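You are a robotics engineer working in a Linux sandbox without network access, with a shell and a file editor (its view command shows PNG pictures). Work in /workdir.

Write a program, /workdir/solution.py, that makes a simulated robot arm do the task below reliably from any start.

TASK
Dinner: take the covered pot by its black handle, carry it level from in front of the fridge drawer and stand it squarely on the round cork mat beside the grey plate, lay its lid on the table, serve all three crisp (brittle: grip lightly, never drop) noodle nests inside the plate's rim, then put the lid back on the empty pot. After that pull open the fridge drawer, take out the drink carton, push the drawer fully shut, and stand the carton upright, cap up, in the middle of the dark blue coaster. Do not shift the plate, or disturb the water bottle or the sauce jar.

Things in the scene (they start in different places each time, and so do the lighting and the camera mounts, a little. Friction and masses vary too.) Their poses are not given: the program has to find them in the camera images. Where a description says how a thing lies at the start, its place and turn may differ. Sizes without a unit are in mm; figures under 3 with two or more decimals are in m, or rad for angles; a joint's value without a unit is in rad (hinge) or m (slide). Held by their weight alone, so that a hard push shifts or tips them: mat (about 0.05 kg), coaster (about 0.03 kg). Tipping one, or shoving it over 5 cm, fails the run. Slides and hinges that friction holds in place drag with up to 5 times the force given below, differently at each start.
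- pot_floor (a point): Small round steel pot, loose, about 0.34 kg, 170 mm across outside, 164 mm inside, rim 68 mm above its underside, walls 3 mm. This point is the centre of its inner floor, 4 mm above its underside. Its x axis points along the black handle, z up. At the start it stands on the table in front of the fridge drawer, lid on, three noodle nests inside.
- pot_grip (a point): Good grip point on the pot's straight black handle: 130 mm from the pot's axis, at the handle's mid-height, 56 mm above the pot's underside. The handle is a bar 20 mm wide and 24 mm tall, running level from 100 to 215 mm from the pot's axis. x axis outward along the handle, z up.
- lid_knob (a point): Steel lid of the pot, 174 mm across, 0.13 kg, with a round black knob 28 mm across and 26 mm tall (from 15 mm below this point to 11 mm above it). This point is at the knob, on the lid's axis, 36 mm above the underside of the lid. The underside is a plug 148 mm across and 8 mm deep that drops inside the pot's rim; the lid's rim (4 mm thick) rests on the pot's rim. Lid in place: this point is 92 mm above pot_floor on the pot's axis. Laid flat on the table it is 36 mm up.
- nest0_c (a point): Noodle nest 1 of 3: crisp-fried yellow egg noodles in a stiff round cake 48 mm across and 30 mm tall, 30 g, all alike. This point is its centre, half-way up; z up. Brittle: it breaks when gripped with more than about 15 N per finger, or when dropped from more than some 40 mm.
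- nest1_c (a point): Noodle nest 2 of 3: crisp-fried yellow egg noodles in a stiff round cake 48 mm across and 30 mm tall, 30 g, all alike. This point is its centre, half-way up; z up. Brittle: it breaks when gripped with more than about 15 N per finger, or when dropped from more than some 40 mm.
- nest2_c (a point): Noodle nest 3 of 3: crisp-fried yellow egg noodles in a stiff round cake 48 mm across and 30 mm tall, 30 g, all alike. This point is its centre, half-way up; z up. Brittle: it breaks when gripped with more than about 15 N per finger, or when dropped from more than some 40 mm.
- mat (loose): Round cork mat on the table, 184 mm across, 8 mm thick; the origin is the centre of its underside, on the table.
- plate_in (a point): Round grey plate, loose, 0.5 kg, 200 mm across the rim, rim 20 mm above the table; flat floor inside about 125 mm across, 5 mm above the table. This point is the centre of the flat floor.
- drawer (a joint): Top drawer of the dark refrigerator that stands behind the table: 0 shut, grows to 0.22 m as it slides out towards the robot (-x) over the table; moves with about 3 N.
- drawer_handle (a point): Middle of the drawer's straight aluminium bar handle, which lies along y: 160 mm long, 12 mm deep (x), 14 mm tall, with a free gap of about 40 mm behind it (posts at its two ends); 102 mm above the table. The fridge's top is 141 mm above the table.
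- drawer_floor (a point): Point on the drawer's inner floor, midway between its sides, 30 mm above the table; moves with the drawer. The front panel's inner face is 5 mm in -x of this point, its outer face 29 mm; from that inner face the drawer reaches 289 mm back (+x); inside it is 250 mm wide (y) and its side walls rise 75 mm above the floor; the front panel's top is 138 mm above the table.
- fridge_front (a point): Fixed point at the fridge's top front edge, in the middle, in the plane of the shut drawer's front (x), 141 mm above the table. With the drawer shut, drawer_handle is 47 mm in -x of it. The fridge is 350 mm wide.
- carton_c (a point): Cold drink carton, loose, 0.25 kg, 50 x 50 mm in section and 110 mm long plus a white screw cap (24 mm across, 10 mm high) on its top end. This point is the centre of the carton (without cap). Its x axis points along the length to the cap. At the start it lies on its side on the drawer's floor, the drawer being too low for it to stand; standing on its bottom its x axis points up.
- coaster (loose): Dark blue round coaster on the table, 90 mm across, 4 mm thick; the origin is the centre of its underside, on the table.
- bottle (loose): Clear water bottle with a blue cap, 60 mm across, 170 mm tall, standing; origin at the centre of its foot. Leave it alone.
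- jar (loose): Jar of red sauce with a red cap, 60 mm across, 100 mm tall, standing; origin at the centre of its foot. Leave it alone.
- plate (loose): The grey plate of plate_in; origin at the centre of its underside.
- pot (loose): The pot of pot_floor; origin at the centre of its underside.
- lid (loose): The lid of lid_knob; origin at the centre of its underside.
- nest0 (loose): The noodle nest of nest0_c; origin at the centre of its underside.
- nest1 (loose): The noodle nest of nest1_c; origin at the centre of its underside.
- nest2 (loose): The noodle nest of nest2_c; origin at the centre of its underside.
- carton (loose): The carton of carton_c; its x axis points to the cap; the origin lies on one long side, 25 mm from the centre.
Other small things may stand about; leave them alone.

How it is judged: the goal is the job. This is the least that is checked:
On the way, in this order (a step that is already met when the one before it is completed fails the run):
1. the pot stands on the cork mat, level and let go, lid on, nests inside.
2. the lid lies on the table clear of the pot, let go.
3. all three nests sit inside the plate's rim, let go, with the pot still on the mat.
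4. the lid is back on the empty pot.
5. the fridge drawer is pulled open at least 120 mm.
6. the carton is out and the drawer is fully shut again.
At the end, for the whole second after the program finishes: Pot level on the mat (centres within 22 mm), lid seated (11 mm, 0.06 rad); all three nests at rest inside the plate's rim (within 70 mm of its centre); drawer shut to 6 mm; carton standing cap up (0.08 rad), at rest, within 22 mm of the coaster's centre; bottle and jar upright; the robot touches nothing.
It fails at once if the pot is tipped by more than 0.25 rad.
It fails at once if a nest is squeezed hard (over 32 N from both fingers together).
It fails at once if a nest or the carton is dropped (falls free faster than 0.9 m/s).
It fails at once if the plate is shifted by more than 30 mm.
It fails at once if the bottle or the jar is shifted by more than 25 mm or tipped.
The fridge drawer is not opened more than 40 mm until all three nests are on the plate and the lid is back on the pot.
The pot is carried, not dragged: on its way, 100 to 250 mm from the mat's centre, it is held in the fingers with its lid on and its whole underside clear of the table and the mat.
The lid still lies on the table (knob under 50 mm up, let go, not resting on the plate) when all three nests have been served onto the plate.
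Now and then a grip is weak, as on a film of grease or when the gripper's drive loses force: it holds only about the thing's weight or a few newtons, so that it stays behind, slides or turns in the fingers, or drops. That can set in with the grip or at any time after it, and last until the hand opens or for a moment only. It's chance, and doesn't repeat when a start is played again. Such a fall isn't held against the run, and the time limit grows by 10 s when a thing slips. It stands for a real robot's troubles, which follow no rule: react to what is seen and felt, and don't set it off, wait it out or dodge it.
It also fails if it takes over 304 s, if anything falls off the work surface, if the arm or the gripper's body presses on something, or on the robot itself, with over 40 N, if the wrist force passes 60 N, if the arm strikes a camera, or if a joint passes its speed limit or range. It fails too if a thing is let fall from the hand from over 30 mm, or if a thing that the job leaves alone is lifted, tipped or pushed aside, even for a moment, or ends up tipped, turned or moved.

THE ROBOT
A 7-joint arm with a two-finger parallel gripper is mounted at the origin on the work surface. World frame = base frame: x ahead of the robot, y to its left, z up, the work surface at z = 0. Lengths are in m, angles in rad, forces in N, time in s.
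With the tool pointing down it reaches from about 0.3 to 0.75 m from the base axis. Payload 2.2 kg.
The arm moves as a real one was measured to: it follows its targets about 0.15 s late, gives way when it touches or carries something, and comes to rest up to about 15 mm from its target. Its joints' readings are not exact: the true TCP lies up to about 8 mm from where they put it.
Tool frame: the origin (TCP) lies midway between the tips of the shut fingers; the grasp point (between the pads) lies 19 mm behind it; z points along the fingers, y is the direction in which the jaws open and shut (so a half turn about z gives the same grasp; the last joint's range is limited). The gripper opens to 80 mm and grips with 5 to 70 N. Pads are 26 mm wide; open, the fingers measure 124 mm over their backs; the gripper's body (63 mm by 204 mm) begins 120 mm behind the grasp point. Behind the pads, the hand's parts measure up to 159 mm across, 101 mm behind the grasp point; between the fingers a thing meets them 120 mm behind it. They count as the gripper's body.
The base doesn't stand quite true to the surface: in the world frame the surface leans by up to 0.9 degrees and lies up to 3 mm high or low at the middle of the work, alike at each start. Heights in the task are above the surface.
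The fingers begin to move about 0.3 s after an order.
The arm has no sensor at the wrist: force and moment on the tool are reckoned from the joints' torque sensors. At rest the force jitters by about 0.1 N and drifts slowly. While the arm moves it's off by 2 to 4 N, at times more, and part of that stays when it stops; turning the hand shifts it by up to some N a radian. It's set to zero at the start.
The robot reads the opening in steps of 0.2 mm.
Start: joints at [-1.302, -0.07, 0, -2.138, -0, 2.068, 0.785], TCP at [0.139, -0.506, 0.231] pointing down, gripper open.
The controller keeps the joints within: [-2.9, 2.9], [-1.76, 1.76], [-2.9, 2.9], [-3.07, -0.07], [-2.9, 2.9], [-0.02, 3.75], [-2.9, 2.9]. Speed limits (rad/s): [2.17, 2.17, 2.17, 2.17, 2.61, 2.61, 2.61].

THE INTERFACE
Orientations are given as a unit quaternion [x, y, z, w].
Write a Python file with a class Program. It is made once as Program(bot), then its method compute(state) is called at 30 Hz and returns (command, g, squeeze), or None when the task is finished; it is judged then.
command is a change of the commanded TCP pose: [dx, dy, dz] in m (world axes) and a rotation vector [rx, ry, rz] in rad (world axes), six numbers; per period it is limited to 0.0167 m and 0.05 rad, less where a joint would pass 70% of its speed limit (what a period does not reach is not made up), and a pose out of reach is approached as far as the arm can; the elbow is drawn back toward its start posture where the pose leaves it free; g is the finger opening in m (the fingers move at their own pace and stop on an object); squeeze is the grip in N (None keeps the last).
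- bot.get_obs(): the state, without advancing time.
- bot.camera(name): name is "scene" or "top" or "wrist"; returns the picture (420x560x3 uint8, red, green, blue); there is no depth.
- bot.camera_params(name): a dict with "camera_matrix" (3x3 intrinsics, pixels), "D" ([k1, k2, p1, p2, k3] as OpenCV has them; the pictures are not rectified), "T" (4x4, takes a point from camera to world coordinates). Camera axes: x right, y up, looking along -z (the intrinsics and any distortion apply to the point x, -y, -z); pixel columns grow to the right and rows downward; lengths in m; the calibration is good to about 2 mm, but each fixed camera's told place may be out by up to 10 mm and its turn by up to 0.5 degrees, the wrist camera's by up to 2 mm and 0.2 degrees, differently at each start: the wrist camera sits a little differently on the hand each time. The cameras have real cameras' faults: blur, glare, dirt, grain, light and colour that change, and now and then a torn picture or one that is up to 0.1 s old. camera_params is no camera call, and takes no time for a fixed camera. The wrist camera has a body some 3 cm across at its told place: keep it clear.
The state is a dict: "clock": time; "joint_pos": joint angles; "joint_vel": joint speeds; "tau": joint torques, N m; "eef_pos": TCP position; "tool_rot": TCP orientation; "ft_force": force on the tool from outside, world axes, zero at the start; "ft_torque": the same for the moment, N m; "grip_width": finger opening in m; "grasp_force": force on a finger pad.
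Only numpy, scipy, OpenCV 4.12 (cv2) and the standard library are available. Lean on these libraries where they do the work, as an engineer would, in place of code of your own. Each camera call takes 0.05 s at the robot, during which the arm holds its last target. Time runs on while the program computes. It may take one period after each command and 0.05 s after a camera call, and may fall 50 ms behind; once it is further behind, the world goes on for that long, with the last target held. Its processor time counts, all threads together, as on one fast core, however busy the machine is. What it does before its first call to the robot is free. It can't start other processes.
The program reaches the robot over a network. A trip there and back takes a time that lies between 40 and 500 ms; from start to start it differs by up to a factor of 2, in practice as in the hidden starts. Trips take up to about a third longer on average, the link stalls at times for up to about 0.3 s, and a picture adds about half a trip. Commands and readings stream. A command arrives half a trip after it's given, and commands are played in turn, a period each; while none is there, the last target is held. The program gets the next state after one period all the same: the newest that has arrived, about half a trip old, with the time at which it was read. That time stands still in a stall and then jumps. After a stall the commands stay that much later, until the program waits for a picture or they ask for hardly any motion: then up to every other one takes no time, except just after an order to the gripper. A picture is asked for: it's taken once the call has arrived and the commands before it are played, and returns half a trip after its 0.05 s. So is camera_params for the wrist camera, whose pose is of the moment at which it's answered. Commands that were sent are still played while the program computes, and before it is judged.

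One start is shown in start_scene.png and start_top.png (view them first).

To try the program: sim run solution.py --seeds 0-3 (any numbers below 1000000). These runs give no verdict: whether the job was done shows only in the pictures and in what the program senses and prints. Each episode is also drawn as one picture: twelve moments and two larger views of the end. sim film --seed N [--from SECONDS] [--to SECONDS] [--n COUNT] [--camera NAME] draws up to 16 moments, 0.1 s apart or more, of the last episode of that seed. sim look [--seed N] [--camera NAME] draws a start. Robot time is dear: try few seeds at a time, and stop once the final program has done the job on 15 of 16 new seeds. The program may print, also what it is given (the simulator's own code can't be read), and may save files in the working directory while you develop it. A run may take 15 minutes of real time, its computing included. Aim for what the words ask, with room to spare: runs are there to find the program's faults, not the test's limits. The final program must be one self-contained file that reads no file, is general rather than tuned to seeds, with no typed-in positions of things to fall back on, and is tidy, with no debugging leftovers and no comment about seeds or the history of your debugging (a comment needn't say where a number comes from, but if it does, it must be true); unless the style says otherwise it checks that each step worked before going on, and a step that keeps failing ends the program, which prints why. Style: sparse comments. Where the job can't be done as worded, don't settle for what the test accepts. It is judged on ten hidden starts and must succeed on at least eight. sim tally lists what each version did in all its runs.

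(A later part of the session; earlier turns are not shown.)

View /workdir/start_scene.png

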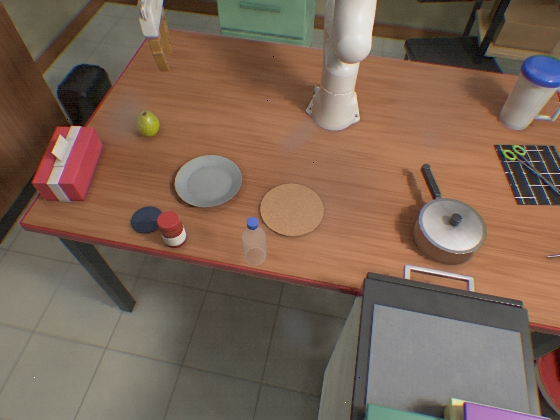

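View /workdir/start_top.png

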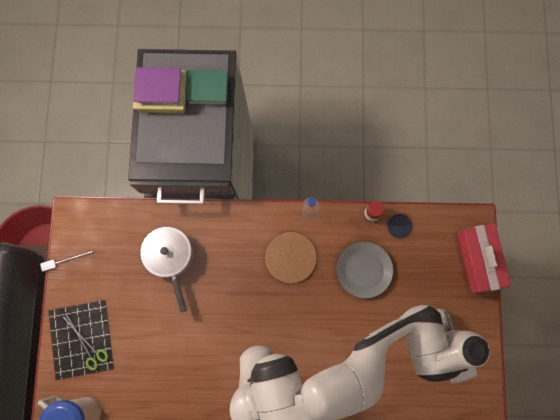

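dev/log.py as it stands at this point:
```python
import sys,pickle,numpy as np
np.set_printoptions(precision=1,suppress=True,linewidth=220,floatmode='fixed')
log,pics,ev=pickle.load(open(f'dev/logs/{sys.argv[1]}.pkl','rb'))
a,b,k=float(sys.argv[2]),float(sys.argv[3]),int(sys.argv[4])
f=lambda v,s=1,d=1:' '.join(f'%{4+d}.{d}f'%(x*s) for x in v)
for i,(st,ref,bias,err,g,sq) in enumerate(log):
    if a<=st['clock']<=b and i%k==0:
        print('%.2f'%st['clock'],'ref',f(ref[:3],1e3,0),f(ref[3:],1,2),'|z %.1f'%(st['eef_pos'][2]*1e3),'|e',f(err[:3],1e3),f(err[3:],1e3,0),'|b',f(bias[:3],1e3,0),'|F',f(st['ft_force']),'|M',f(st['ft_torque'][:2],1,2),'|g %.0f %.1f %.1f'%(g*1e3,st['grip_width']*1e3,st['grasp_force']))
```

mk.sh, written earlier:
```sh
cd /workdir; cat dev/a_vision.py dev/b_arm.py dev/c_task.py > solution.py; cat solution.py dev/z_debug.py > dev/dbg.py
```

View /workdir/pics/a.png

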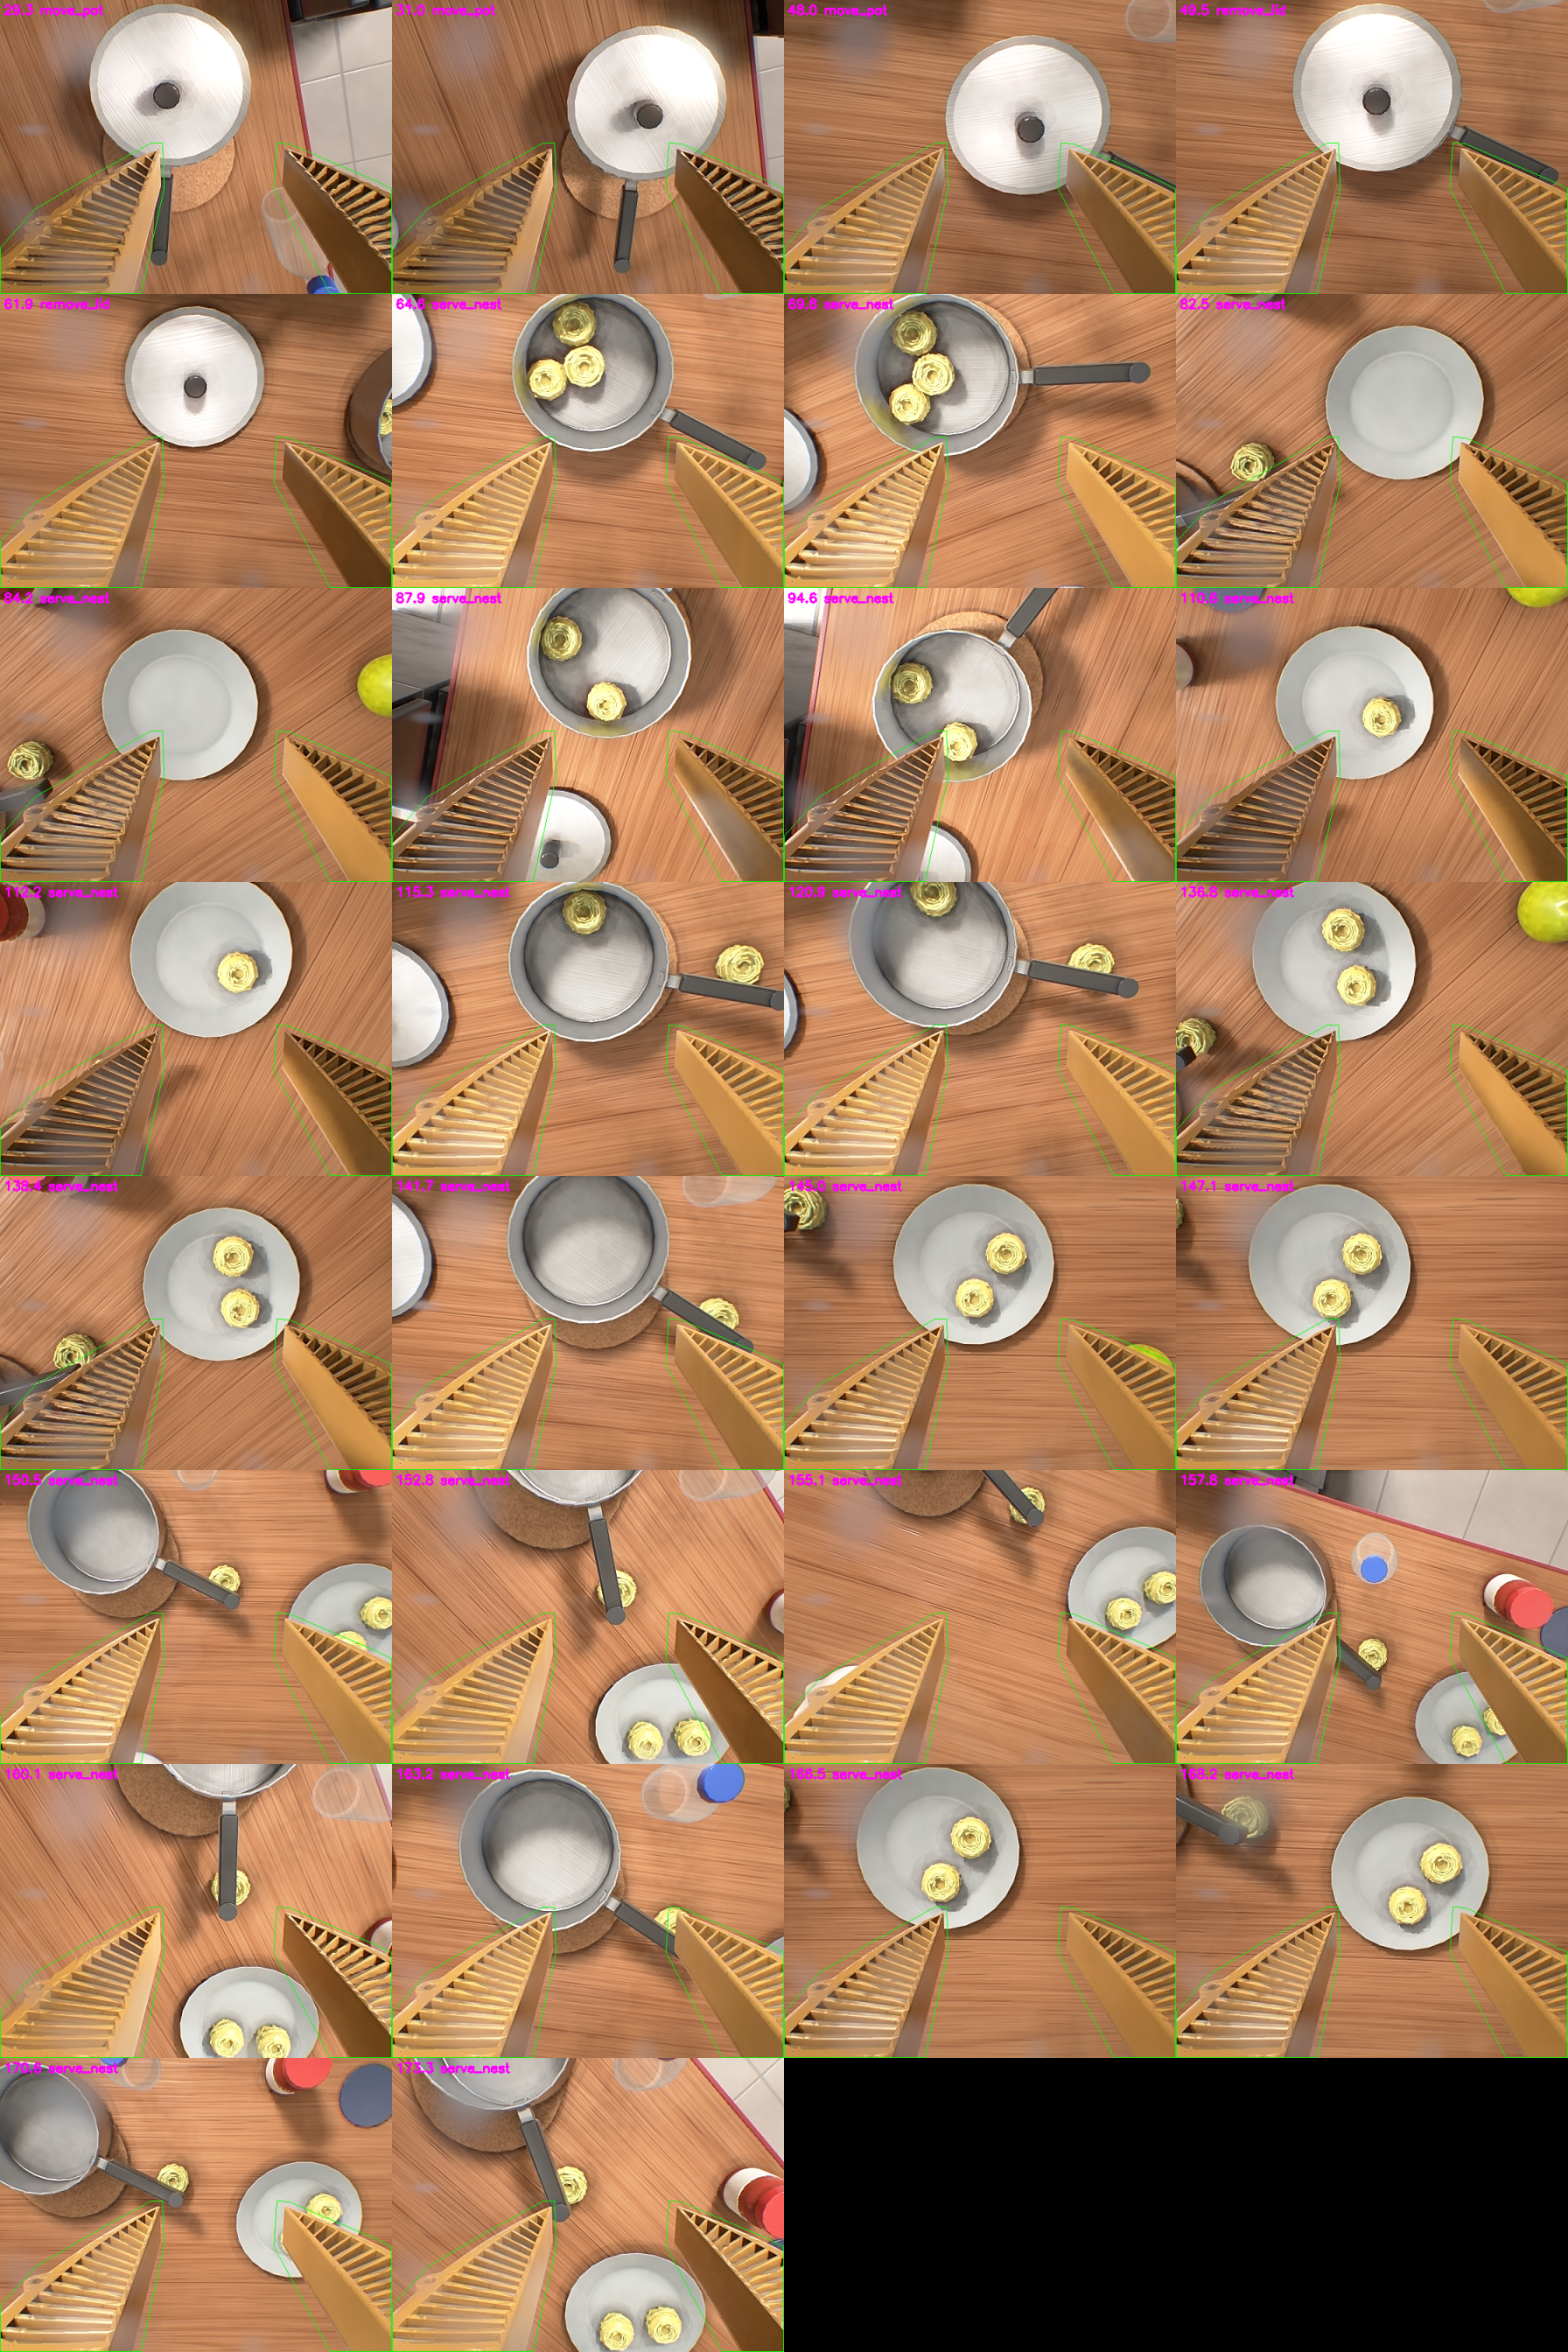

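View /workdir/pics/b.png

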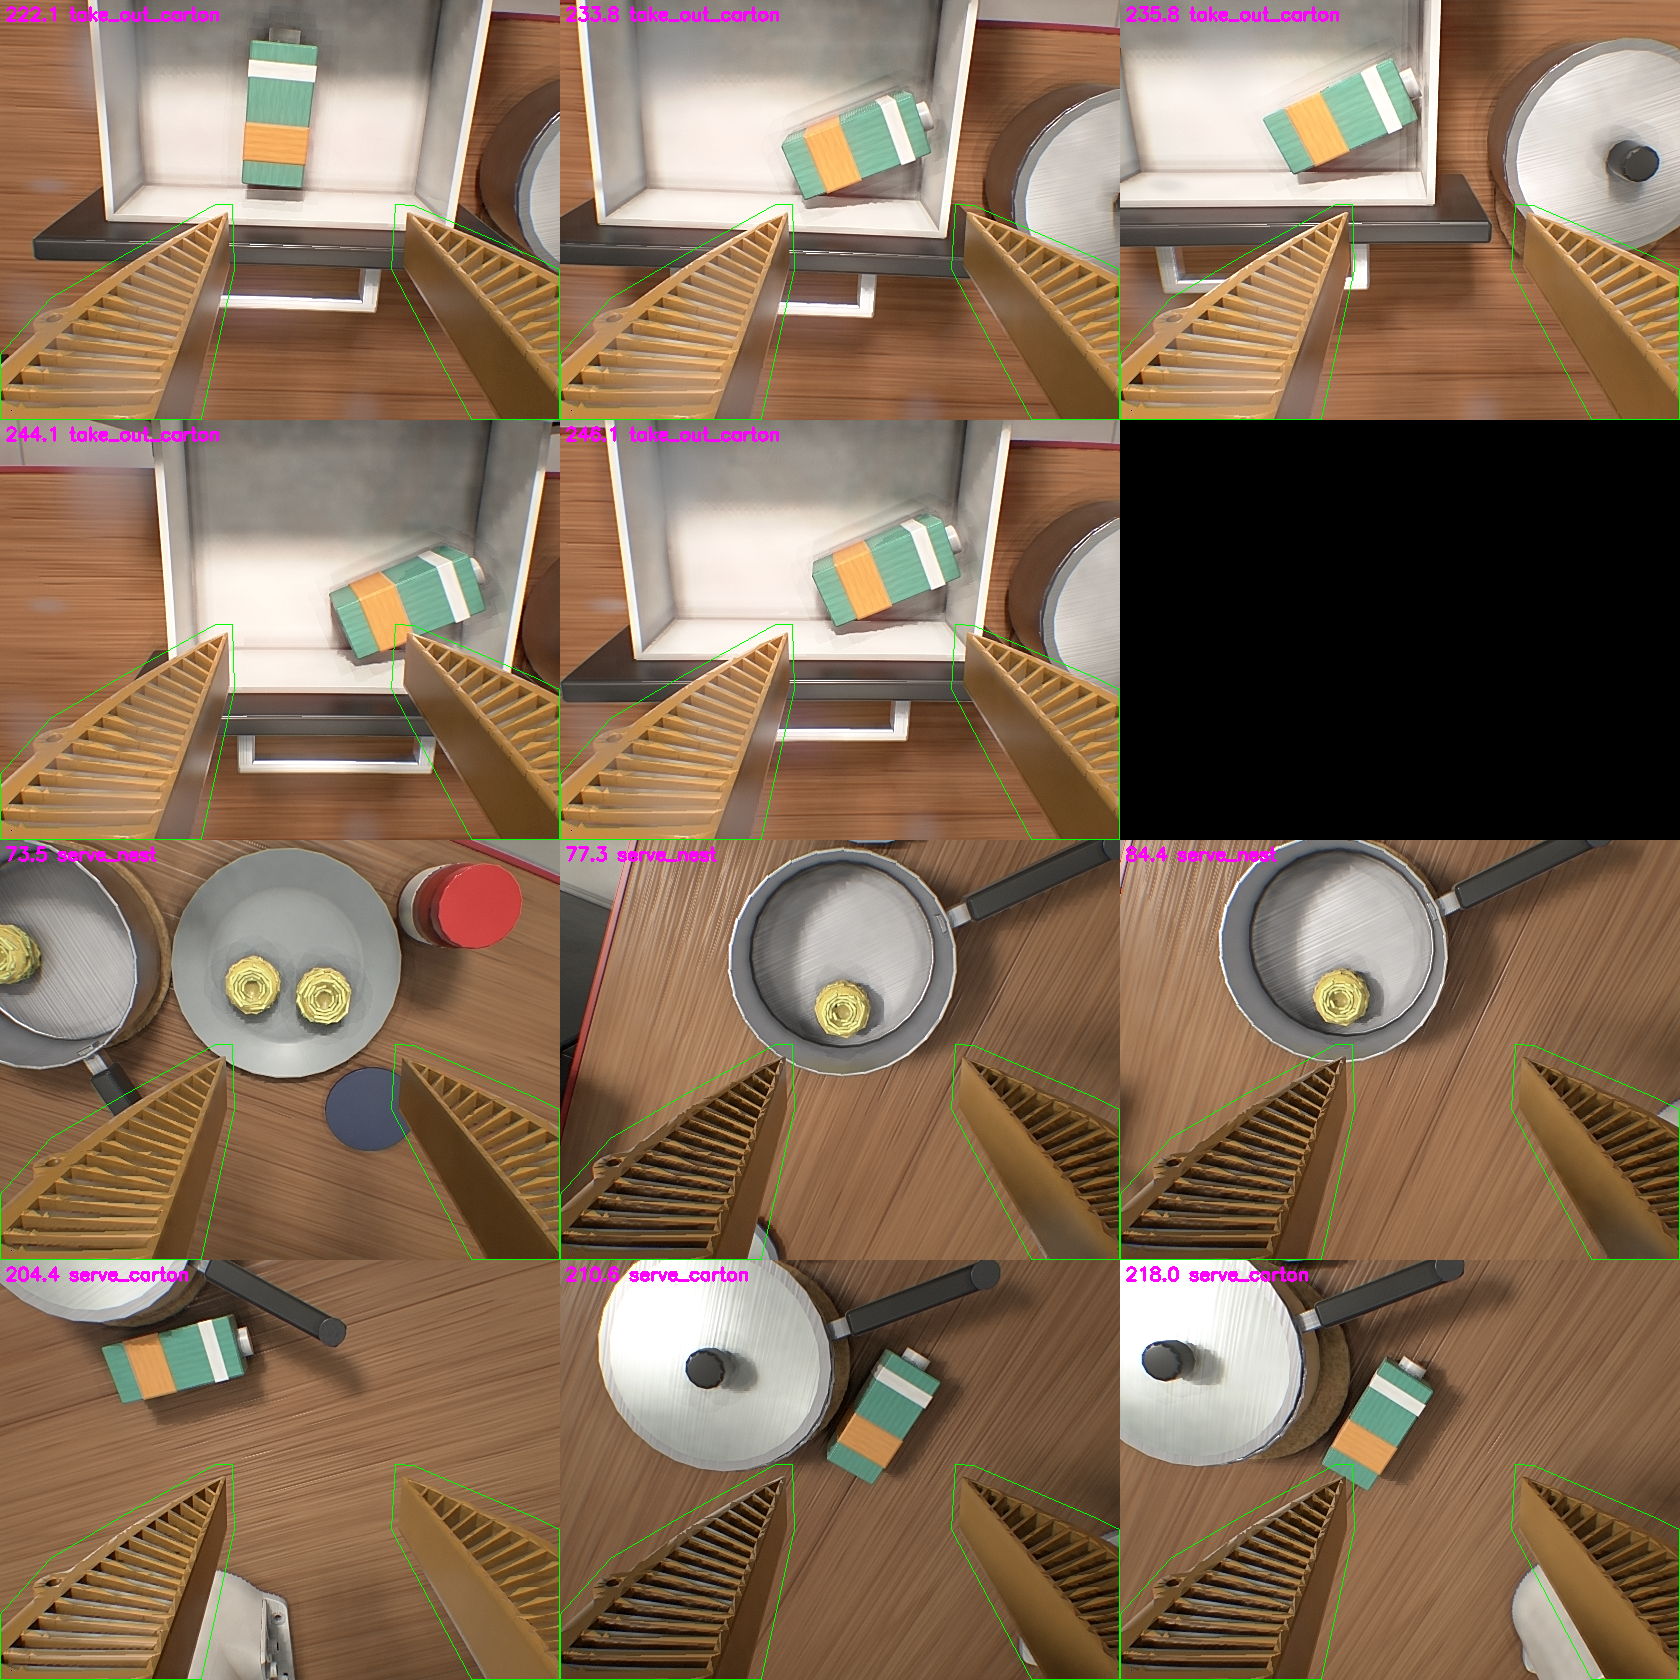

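```bash
cd /workdir; python3 - <<'E'
import sys,pickle,glob,numpy as np
sys.path.insert(0,'dev')
for f in sorted(glob.glob('dev/logs/*')):
    log,pics,ev=pickle.load(open(f,'rb')); t=np.array([l[0]['clock'] for l in log]); d=np.diff(t)
    z=np.r_[0,(d==0)*1,0]; s=np.where(np.diff(z)==1)[0]; e=np.where(np.diff(z)==-1)[0]
    print(f,'single',int((e-s==1).sum()),[(round(float(t[a]),1),int(b-a)) for a,b in zip(s,e) if b-a>1])
E
python3 dev/log.py 29405 80.6 81.6 2; python3 dev/log.py 25969 85.5 88 4; python3 dev/log.py 25969 218.5 222.5 5
```

```text
dev/logs/10589.pkl single 1 []
dev/logs/18944.pkl single 1 []
dev/logs/25969.pkl single 0 [(215.4, 6)]
dev/logs/28329.pkl single 0 []
dev/logs/29405.pkl single 0 [(78.5, 6), (120.3, 4)]
dev/logs/34143.pkl single 0 [(26.9, 6), (50.7, 4)]
dev/logs/54027.pkl single 1 [(181.5, 2), (184.5, 6)]
dev/logs/58906.pkl single 0 []
dev/logs/9814.pkl single 1 [(92.2, 5)]
80.62 ref  418  -25   21  -1.20   0.00 |z 16.5 |e  -0.1  -0.1   4.7   -0   -2    2 |b    6   -0   -7 |F  -1.9  -0.7   1.7 |M   0.01   0.28 |g 61 61.0 1.1
80.68 ref  418  -25   21  -1.20   0.00 |z 16.6 |e  -0.7  -0.2   4.5    0    0    1 |b    6   -0   -7 |F  -0.3  -0.9  -0.5 |M  -0.02  -0.13 |g 61 57.6 0.2
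80.75 ref  418  -25   21  -1.20   0.00 |z 16.6 |e  -0.9  -0.3   4.5    0    1    1 |b    6   -0   -7 |F  -0.9  -0.9  -1.3 |M  -0.04  -0.04 |g 61 51.7 0.1
80.82 ref  418  -25   21  -1.20   0.00 |z 16.6 |e  -0.9  -0.3   4.6    0    1    1 |b    6   -0   -7 |F  -1.0  -0.7  -0.9 |M   0.03  -0.00 |g 61 46.6 8.1
80.88 ref  418  -25   21  -1.20   0.00 |z 16.6 |e  -0.9  -0.2   4.6    0    1    1 |b    6   -0   -7 |F  -1.0  -0.7  -0.7 |M   0.01   0.00 |g 61 46.6 8.1
80.95 ref  418  -25   21  -1.20   0.00 |z 16.6 |e  -1.0  -0.2   4.6    0    1    1 |b    6   -0   -7 |F  -1.1  -0.6  -0.6 |M   0.03  -0.00 |g 61 46.6 8.1
81.02 ref  418  -25   21  -1.20   0.00 |z 16.6 |e  -1.0  -0.2   4.6    1    1    1 |b    6   -0   -7 |F  -1.1  -0.6  -0.6 |M   0.02   0.01 |g 61 46.6 8.1
81.08 ref  418  -25   21  -1.20   0.00 |z 16.6 |e  -1.0  -0.2   4.6    1    1    1 |b    6   -0   -7 |F  -1.1  -0.6  -0.5 |M   0.03   0.02 |g 61 46.6 8.1
81.15 ref  418  -25   21  -1.20   0.00 |z 16.6 |e  -1.0  -0.2   4.6    1    1    1 |b    6   -0   -7 |F  -1.2  -0.5  -0.5 |M   0.05   0.02 |g 61 46.6 8.1
81.22 ref  418  -25   22  -1.20   0.00 |z 16.6 |e  -1.0  -0.2   4.6    1    1    1 |b    6   -0   -7 |F  -1.2  -0.7  -0.8 |M  -0.04   0.08 |g 61 47.7 1.4
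81.28 ref  418  -25   25  -1.20   0.00 |z 16.5 |e  -0.8  -0.0   4.7    1    1    2 |b    6   -0   -6 |F  -1.4  -1.4  -0.6 |M  -0.17   0.21 |g 61 52.6 0.7
81.35 ref  418  -25   28  -1.20   0.00 |z 16.3 |e  -0.5   0.3   4.8    1    0    2 |b    6   -0   -5 |F  -1.8  -1.4   1.0 |M  -0.17   0.39 |g 61 58.4 1.4
81.42 ref  418  -25   33  -1.20   0.00 |z 16.2 |e  -0.3   0.6   5.9    1    0    3 |b    6    0   -4 |F  -2.4  -1.2   1.8 |M  -0.10   0.56 |g 61 60.3 1.9
81.48 ref  418  -25   38  -1.20   0.00 |z 16.2 |e  -0.2   0.7   8.5    1   -0    3 |b    6    0   -4 |F  -2.7  -1.2   2.6 |M  -0.13   0.64 |g 61 60.8 2.2
81.55 ref  418  -25   42  -1.20   0.00 |z 16.2 |e  -0.1   0.7  12.2    1   -0    3 |b    6    0   -4 |F  -2.3  -1.3   2.8 |M  -0.14   0.51 |g 61 61.0 2.2
85.55 ref  398 -191   32  -0.40   0.00 |z 49.4 |e   0.6  -0.6  -3.8    1   -2   17 |b    7   -0   -0 |F  -1.1  -0.2   0.5 |M   0.02  -0.03 |g 11 46.2 8.0
85.68 ref  398 -191   25  -0.40   0.00 |z 40.6 |e   1.7  -1.5  -2.8   -2   -7   19 |b    7   -1   -0 |F  -0.9   0.0   0.6 |M  -0.02  -0.02 |g 11 46.2 8.0
85.82 ref  398 -191   20  -0.40   0.00 |z 31.7 |e   1.9  -1.4  -2.0   -3   -9   16 |b    8   -1   -0 |F  -0.7   2.1   0.3 |M  -0.20  -0.01 |g 11 46.2 8.0
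85.95 ref  398 -191   20  -0.40   0.00 |z 24.6 |e   1.5  -1.0  -1.4   -3   -8   11 |b    8   -2   -0 |F   0.4   0.3  -0.2 |M  -0.03   0.07 |g 11 46.2 8.0
86.08 ref  398 -191   20  -0.40   0.00 |z 21.0 |e   0.4  -0.3  -0.9   -3   -5    6 |b    8   -2   -0 |F   0.8  -1.1  -0.2 |M   0.08   0.10 |g 11 46.2 8.0
86.22 ref  398 -191   19  -0.40   0.00 |z 20.8 |e  -0.8   0.4  -0.8   -2   -2    2 |b    8   -2   -0 |F   0.5  -0.1  -0.6 |M  -0.01   0.06 |g 11 46.2 8.0
86.35 ref  398 -191   18  -0.40   0.00 |z 21.0 |e  -1.3   0.6  -1.0   -2   -1   -1 |b    8   -2   -0 |F  -0.2  -0.7  -1.0 |M   0.05   0.00 |g 11 46.2 8.0
86.48 ref  398 -191   16  -0.40   0.00 |z 20.9 |e  -1.4   0.5  -1.8   -2   -0   -1 |b    8   -1   -0 |F  -0.3  -0.5  -0.9 |M   0.05  -0.00 |g 11 46.2 8.0
86.62 ref  398 -191   14  -0.40   0.00 |z 20.0 |e  -1.2   0.5  -2.4   -3   -1   -2 |b    7   -1   -0 |F  -0.1  -1.5  -1.0 |M   0.13   0.02 |g 11 46.2 8.0
86.75 ref  398 -191   13  -0.40   0.00 |z 18.0 |e  -1.0   0.5  -2.3   -3   -2   -2 |b    7   -1   -0 |F   0.4  -1.5  -0.1 |M   0.12   0.09 |g 11 46.2 8.0
86.88 ref  398 -191   11  -0.40   0.00 |z 15.9 |e  -0.7   0.5  -2.0   -3   -2   -2 |b    7   -1   -0 |F  -0.4  -0.6   0.7 |M   0.02   0.03 |g 11 46.2 8.0
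87.02 ref  398 -191    9  -0.40   0.00 |z 13.9 |e  -0.7   0.5  -1.9   -3   -2   -2 |b    6   -1   -0 |F  -0.2  -0.0   0.6 |M  -0.03   0.04 |g 11 46.2 8.0
87.15 ref  398 -191    7  -0.40   0.00 |z 12.4 |e  -0.8   0.5  -2.2   -2   -2   -2 |b    6   -1   -0 |F  -1.4   0.0   1.3 |M   0.01  -0.01 |g 11 46.2 8.0
87.28 ref  398 -191    5  -0.40   0.00 |z 11.3 |e  -0.9   0.6  -2.9   -2   -1   -2 |b    6   -1   -0 |F  -1.2   0.3   1.5 |M  -0.04  -0.01 |g 11 46.4 8.0
87.42 ref  398 -191    3  -0.40   0.00 |z 9.7 |e  -1.0   0.6  -3.3   -2   -1   -2 |b    6   -1   -0 |F  -1.2   0.7   1.6 |M  -0.06  -0.06 |g 11 46.4 8.0
87.55 ref  398 -191    2  -0.40   0.00 |z 7.8 |e  -1.0   0.6  -3.2   -2   -1   -2 |b    6   -1   -0 |F  -1.3   1.0   2.4 |M  -0.08  -0.04 |g 11 46.6 8.4
87.68 ref  398 -191    3  -0.40   0.00 |z 7.2 |e  -1.6   0.8  -4.5   -1    1   -2 |b    5   -1   -0 |F  -1.9  -0.0   4.5 |M  -0.02  -0.05 |g 11 46.6 9.6
87.82 ref  398 -191    4  -0.40   0.00 |z 7.2 |e  -1.7   0.9  -5.2   -1    2   -2 |b    5   -1   -0 |F  -1.8   0.4   4.8 |M  -0.04  -0.00 |g 61 46.6 9.7
87.95 ref  398 -191    4  -0.40   0.00 |z 7.2 |e  -1.8   0.9  -3.5   -1    2   -2 |b    5   -1   -0 |F  -2.0   0.3   4.7 |M  -0.03  -0.01 |g 61 46.6 9.7
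218.55 ref  494 -391   89  -0.60   0.00 |z 105.5 |e  -8.2   3.3 -12.8  -10   -8   27 |b   12   -4   -0 |F  -1.7   0.9  -2.3 |M  -0.13  -0.17 |g 27 48.0 40.0
218.72 ref  494 -391   89  -0.60   0.00 |z 93.1 |e  -8.7   4.4  -4.0   -1   10   11 |b    8   -2   -2 |F   0.3   0.4  -3.5 |M  -0.04   0.07 |g 27 48.0 40.0
218.88 ref  494 -391   89  -0.60   0.00 |z 85.6 |e  -8.5   5.0   3.5    6   24   -4 |b    4    0   -1 |F  -0.5   0.6  -1.1 |M  -0.07   0.08 |g 27 48.0 40.0
219.05 ref  494 -391   89  -0.60   0.00 |z 81.3 |e  -7.7   5.2   7.9    8   31  -16 |b    0    3    2 |F  -0.1   0.7   2.9 |M   0.07  -0.02 |g 27 48.0 40.0
219.22 ref  494 -391   89  -0.60   0.00 |z 81.5 |e  -6.2   3.7   7.6    6   36  -21 |b   -3    5    5 |F  -1.0  -0.5   1.3 |M  -0.11   0.04 |g 27 48.0 40.0
219.38 ref  494 -391   89  -0.60   0.00 |z 81.8 |e  -3.6   0.3   7.4    1   36  -22 |b   -5    6    9 |F  -1.6   0.2  -1.4 |M  -0.03   0.05 |g 27 48.0 40.0
219.55 ref  494 -391   89  -0.60   0.00 |z 84.0 |e  -3.1  -1.7   5.1    1   37  -25 |b   -7    5   12 |F  -1.9   0.5  -2.3 |M  -0.02  -0.02 |g 27 48.0 40.0
219.72 ref  494 -391   89  -0.60   0.00 |z 88.0 |e  -2.8  -1.8   1.2    6   35  -28 |b   -8    5   13 |F  -1.1  -0.2  -2.4 |M  -0.01  -0.01 |g 27 48.0 40.0
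219.88 ref  494 -391   89  -0.60   0.00 |z 91.1 |e  -0.1  -3.5  -2.0    8   23  -22 |b   -8    3   13 |F  -0.3  -0.9  -0.9 |M   0.09   0.09 |g 27 48.0 40.0
220.05 ref  494 -391   88  -0.60   0.00 |z 93.9 |e   2.5  -4.4  -4.8    8    7  -12 |b   -8    1   12 |F  -0.4  -0.6  -1.8 |M   0.04  -0.01 |g 27 48.0 40.0
220.22 ref  494 -391   85  -0.60   0.00 |z 96.4 |e   4.8  -4.6  -7.6    6   -7    0 |b   -6   -1   12 |F   0.4   0.0  -1.4 |M   0.00   0.04 |g 27 48.0 40.0
220.38 ref  494 -391   83  -0.60   0.00 |z 98.3 |e   6.7  -4.6 -11.8    4  -18   11 |b   -3   -3   12 |F  -0.1   1.0  -1.4 |M  -0.09  -0.00 |g 27 48.0 40.0
220.55 ref  494 -391   80  -0.60   0.00 |z 98.7 |e   7.3  -3.6 -15.0    2  -21   18 |b    0   -5   12 |F  -0.7   0.2  -2.1 |M  -0.01  -0.06 |g 27 48.0 40.0
220.72 ref  494 -391   77  -0.60   0.00 |z 95.7 |e   6.3  -1.7 -14.9   -1  -22   21 |b    3   -6   12 |F  -1.5   0.2  -2.9 |M  -0.02  -0.18 |g 27 48.0 40.0
220.88 ref  494 -391   74  -0.60   0.00 |z 92.2 |e   4.6   0.0 -14.4   -3  -23   22 |b    6   -6   12 |F  -1.7   0.6  -2.3 |M  -0.08  -0.18 |g 27 48.0 40.0
221.05 ref  494 -391   71  -0.60   0.00 |z 89.6 |e   2.8   1.0 -14.9   -6  -22   22 |b    7   -6   12 |F  -1.0  -0.2  -2.1 |M  -0.04  -0.15 |g 27 48.0 40.0
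221.22 ref  494 -391   68  -0.60   0.00 |z 87.1 |e   1.6   0.7 -15.3  -10  -22   22 |b    8   -5   12 |F  -0.7  -1.3  -2.8 |M   0.06  -0.12 |g 27 48.0 40.0
221.38 ref  494 -391   65  -0.60   0.00 |z 84.4 |e   0.8   0.1 -15.7  -13  -21   18 |b    9   -5   12 |F  -0.0  -1.0  -2.3 |M   0.06  -0.01 |g 27 48.0 40.0
221.55 ref  494 -391   62  -0.60   0.00 |z 81.8 |e  -1.3   1.1 -16.1  -12  -14    9 |b    9   -5   12 |F   0.6  -0.6  -2.7 |M   0.02   0.02 |g 27 48.0 40.0
221.72 ref  494 -391   62  -0.60   0.00 |z 80.3 |e  -3.4   2.4 -17.5   -9   -6   -1 |b    7   -5   12 |F  -1.2   0.5   3.0 |M   0.21   0.38 |g 27 48.0 40.0
221.88 ref  494 -391   62  -0.60   0.00 |z 80.1 |e  -5.4   3.7 -18.4   -4    2   -9 |b    7   -4   12 |F  -1.5   1.1   6.7 |M   0.34   0.62 |g 27 48.0 40.0
222.05 ref  494 -391   62  -0.60   0.00 |z 80.0 |e  -6.5   4.4 -18.1   -1    9  -13 |b    7   -4   12 |F  -2.2   1.5   9.5 |M   0.29   0.75 |g 74 48.0 40.0
222.22 ref  494 -391   62  -0.60   0.00 |z 80.0 |e  -6.4   4.4 -17.9    3   15  -13 |b    7   -4   12 |F  -1.8   0.6   8.4 |M   0.11   0.54 |g 74 48.0 40.0
222.38 ref  494 -391   62  -0.60   0.00 |z 80.1 |e  -6.4   4.4 -17.9    4   17  -13 |b    7   -4   12 |F  -1.7   0.6   8.4 |M   0.05   0.59 |g 74 48.0 40.0
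```

```bash
cd /workdir && wc -l dev/*.py && cat dev/b_arm.py
```

```bash
cd /workdir && cat dev/c_task.py
```

```bash
cd /workdir && cat dev/a_vision.py
```

```bash
cd /workdir && cat dev/z_debug.py dev/y_fault.py dev/mk.sh dev/log.py dev/t10.py; sim tally
```

```text
   330 dev/a_vision.py
   216 dev/b_arm.py
   695 dev/c_task.py
  1287 dev/dbg.py
     6 dev/ev.py
  1307 dev/fA.py
  1307 dev/fB.py
  1307 dev/fC.py
    10 dev/js.py
     8 dev/log.py
    13 dev/p0.py
    39 dev/p1.py
    12 dev/pics.py
     2 dev/program.py
    13 dev/replay.py
    28 dev/t1.py
    15 dev/t10.py
    46 dev/t2.py
     9 dev/t3.py
    27 dev/t4.py
    29 dev/t5.py
    24 dev/t6.py
    10 dev/t7.py
    12 dev/t8.py
     7 dev/t9.py
    64 dev/vis.py
    19 dev/y_fault.py
    46 dev/z_debug.py
  6888 total
# ---------------------------------------------------------------- geometry of the hand
# A pose is [x, y, z, yaw, pitch]: yaw is the bearing of the camera's side of the hand,
# and a positive pitch points the fingers towards that side.

def pose(point, yaw, pitch=0.0):
    return np.r_[point, yaw, pitch]


def attitude(p):
    return Rotation.from_euler("ZXY", [p[3], np.pi, p[4]])


def wrist_allows(point, yaw):
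    turn = yaw - bearing(point)
    return (turn > -1.75) & (turn < 3.35)


def hand_points(width):
    """Points over the fingers, the gripper's body, the camera and the wrist, in the tool frame."""
    def block(*spans):
        axes = [np.linspace(a, b, int((b - a) / 0.03) + 2) for a, b in spans]
        return np.stack(np.meshgrid(*axes), -1).reshape(-1, 3)

    fingers = [(x, side * (width / 2 + y), -rise)
               for rise in np.arange(0, 0.12, 0.012) for side in (-1, 1) for x in (-0.013, 0, 0.013)
               for y in (0, np.interp(rise, FINGER_RISE, FINGER_THICKNESS))]
    return np.vstack([fingers,
                      block((-0.02, 0.02), (-0.08, 0.08), (-0.139, -0.12)),
                      block((-0.032, 0.032), (-0.102, 0.102), (-0.2, -0.139)),
                      block((0.03, 0.095), (-0.04, 0.01), (-0.2, -0.168)),
                      block((-0.045, 0.045), (-0.045, 0.045), (-0.3, -0.21))])


def clearance(points, cylinders):
    """Least distance from the points to standing cylinders, each given as (centre of top, radius)."""
    least = np.inf
    for top, radius in cylinders:
        side, above = gap(points, top) - radius, points[..., 2] - top[2]
        distance = np.hypot(np.maximum(side, 0), np.maximum(above, 0)) + np.minimum(np.maximum(side, above), 0)
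        least = np.minimum(least, distance.min(-1))
    return least


# ---------------------------------------------------------------- motion

DEAD_BAND, MAX_BIAS = np.repeat([0.0003, 0.002], 3), np.repeat([0.028, 0.15], 3)


class Arm:
    """Motions as generators that yield one command per period."""

    def __init__(self, bot):
        self.bot = bot
        self.state = bot.get_obs()
        self.ref = pose(self.position, bearing(self.rotation.apply([1, 0, 0])))
        self.sent = self.position, self.rotation
        self.bias = np.zeros(6)
        self.error = np.zeros(6)
        self.past = deque([self.ref] * 60, maxlen=60)
        self.forces = deque([np.zeros(3)], maxlen=12)
        self.trip = 0.05
        self.opening, self.squeeze = OPEN, 20.0
        self.watch = None

    @property
    def position(self):
        return np.array(self.state["eef_pos"])

    @property
    def rotation(self):
        return Rotation.from_quat(self.state["tool_rot"])

    @property
    def width(self):
        return self.state["grip_width"]

    @property
    def lag(self):
        return 0.17 + self.trip

    @property
    def due(self):
        """The pose commanded so long ago that the readings should show it now."""
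        return self.past[-round(self.lag / DT) - 1]

    def force(self, periods=4):
        return np.mean(list(self.forces)[-periods:], 0)

    def step(self, ref, trim=True, loose=np.zeros(3)):
        """Command ref; an integrator takes out the error that friction and load leave, except along loose."""
        self.ref = ref
        self.past.append(ref)
        due, n = self.due, round(self.lag / DT) + 1
        self.error = np.r_[due[:3] - self.position, (attitude(due) * self.rotation.inv()).as_rotvec()]
        if trim:
            rate = (self.past[3 - n] - self.past[-3 - n]) / (6 * DT)
            speed = np.linalg.norm(rate[:3])
            error = self.error.copy()
            error[:3] -= rate[:3] * (rate[:3] @ error[:3]) / (speed ** 2 + 0.02 ** 2)
            error[:3] -= loose * (loose @ error[:3])
            error -= np.clip(error, -DEAD_BAND, DEAD_BAND)
            spin = np.array([0, 0, 0, rate[4], rate[4], rate[3]])
            gain = 0.65 / self.lag / (1 + (speed / 0.18) ** 2 + (spin / 0.15) ** 2)
            self.bias = np.clip(self.bias + gain * DT * error, -MAX_BIAS, MAX_BIAS)
        position, rotation = ref[:3] + self.bias[:3], Rotation.from_rotvec(self.bias[3:]) * attitude(ref)
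        shift, turn = position - self.sent[0], (rotation * self.sent[1].inv()).as_rotvec()
        share = 1 / max(1, np.linalg.norm(shift) / 0.016, np.linalg.norm(turn) / 0.048)
        self.sent = self.sent[0] + share * shift, Rotation.from_rotvec(share * turn) * self.sent[1]
        yield share * np.r_[shift, turn]
        self.forces.append(np.array(self.state["ft_force"]))
        if self.watch:
            self.watch()

    def wait(self, seconds, trim=False):
        for _ in range(round(seconds / DT)):
            yield from self.step(self.ref, trim)

    def move(self, *goals, speed=0.35, spin=1.25, pivot=(0, 0, 0), trim=True, stop=None):
        """Blended smooth legs along which the pivot (tool frame) runs straight; True if stop() cut in."""
        knots = np.array([self.ref, *goals])
        knots[:, :3] += [attitude(k).apply(pivot) for k in knots]
        legs = np.diff(knots, axis=0)
        lengths, turns = np.linalg.norm(legs[:, :3], axis=1), np.linalg.norm(legs[:, 3:], axis=1)
        turns = np.maximum(turns, abs(np.diff(knots[:, 3] - bearing(knots))))
        turns *= 1 + 0.6 * np.maximum(abs(knots[1:, 4]), abs(knots[:-1, 4]))
        spans = np.max([1.5 * lengths / speed, 1.5 * turns / spin, np.sqrt(1.6 * lengths / speed),
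                        np.sqrt(0.6 * turns / spin), np.full(len(legs), 0.15)], 0)
        starts = np.r_[0, np.cumsum(spans[:-1] - 0.3 * np.minimum(spans[:-1], spans[1:]))]
        for t in np.arange(DT, starts[-1] + spans[-1] + DT, DT):
            u = np.clip((t - starts) / spans, 0, 1)
            ref = knots[0] + (u * u * (3 - 2 * u)) @ legs
            ref[:3] -= attitude(ref).apply(pivot)
            yield from self.step(ref, trim)
            if stop and stop():
                return True
        return False

    def shifted(self, offset):
        return self.ref + np.r_[offset, 0, 0]

    def route(self, goal, height):
        """Waypoints to goal by way of at least this height, keeping away from the base."""
        start = self.ref
        points = [pose(at(start, height), *start[3:])] if start[2] < height - 0.003 else []
        middle = (start + goal) / 2
        if gap(middle, (0, 0)) < 0.35 and gap(start, goal) > 0.3:
            points.append(pose(at(0.37 * unit(bearing(middle)), max(height, middle[2])), *middle[3:]))
        if goal[2] < height - 0.003:
            points.append(pose(at(goal, height), *goal[3:]))
        return points + [goal]

    def settle(self, tolerance=0.0025, patience=1.2):
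        yield from self.wait(self.lag, trim=True)
        for _ in range(round(patience / DT)):
            if np.linalg.norm(self.error[:3]) < tolerance and np.linalg.norm(self.error[3:]) < 10 * tolerance:
                return
            yield from self.step(self.ref)

    def rest(self):
        yield from self.wait(self.lag + 0.1)
        for _ in range(20):
            if np.abs(self.state["joint_vel"]).max() < 0.012:
                break
            yield from self.step(self.ref, trim=False)
        yield from self.wait(0.1)

    def relax(self):
        """Stop pushing: command the place where the hand is."""
        return self.move(pose(self.position, *self.ref[3:]), speed=0.15, trim=False)

    def creep(self, direction, distance, speed, stop, trim=True):
        """Advance steadily, giving way along the direction, until stop() holds; False if it never does."""
        start = self.ref
        for t in np.arange(DT, distance / speed + self.lag + 0.1, DT):
            travelled = min(speed * (t - 0.1 * (1 - np.exp(-t / 0.1))), distance)
            yield from self.step(start + np.r_[direction * travelled, 0, 0], trim, direction)
            if stop():
                return True
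        return False

    def approach(self, goal, speed=0.05):
        """Bring the open fingers in, and back out if they land on something."""
        start, zero = self.ref, self.force(8)

        def blocked():
            return self.force(3)[2] - zero[2] > 6

        if not (yield from self.move(goal, speed=speed, stop=blocked)):
            yield from self.settle(0.002, 0.8)
        if blocked() or np.linalg.norm(self.error[:3]) > 0.007:
            yield from self.move(start, speed=0.12)
            raise Retry("the fingers met something on the way in")

    def fingers(self, opening, squeeze=None):
        """Order the fingers and wait until they have stopped."""
        self.opening, self.squeeze = opening, squeeze or self.squeeze
        yield from self.wait(0.4 + self.trip)
        widths = deque(maxlen=5)
        for _ in range(60):
            widths.append(self.width)
            if abs(self.width - opening) < 0.0015 or (len(widths) == 5 and np.ptp(widths) < 0.0005):
                break
            yield from self.step(self.ref, trim=False)

    def picture(self, camera):
        """Median of three pictures, which removes tears and some of the grain."""
        a, b, c = (self.bot.camera(camera) for _ in range(3))
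        before = self.bot.get_obs()["clock"]
        view = View(np.maximum(np.minimum(a, b), np.minimum(np.maximum(a, b), c)), self.bot.camera_params(camera))
        if camera == "wrist":
            self.state = self.bot.get_obs()
            self.trip += 0.3 * (np.clip(self.state["clock"] - before, 0.03, min(2 * self.trip, 0.7)) - self.trip)
            view.mask_fingers(self.position, self.rotation, self.width)
        return view
```

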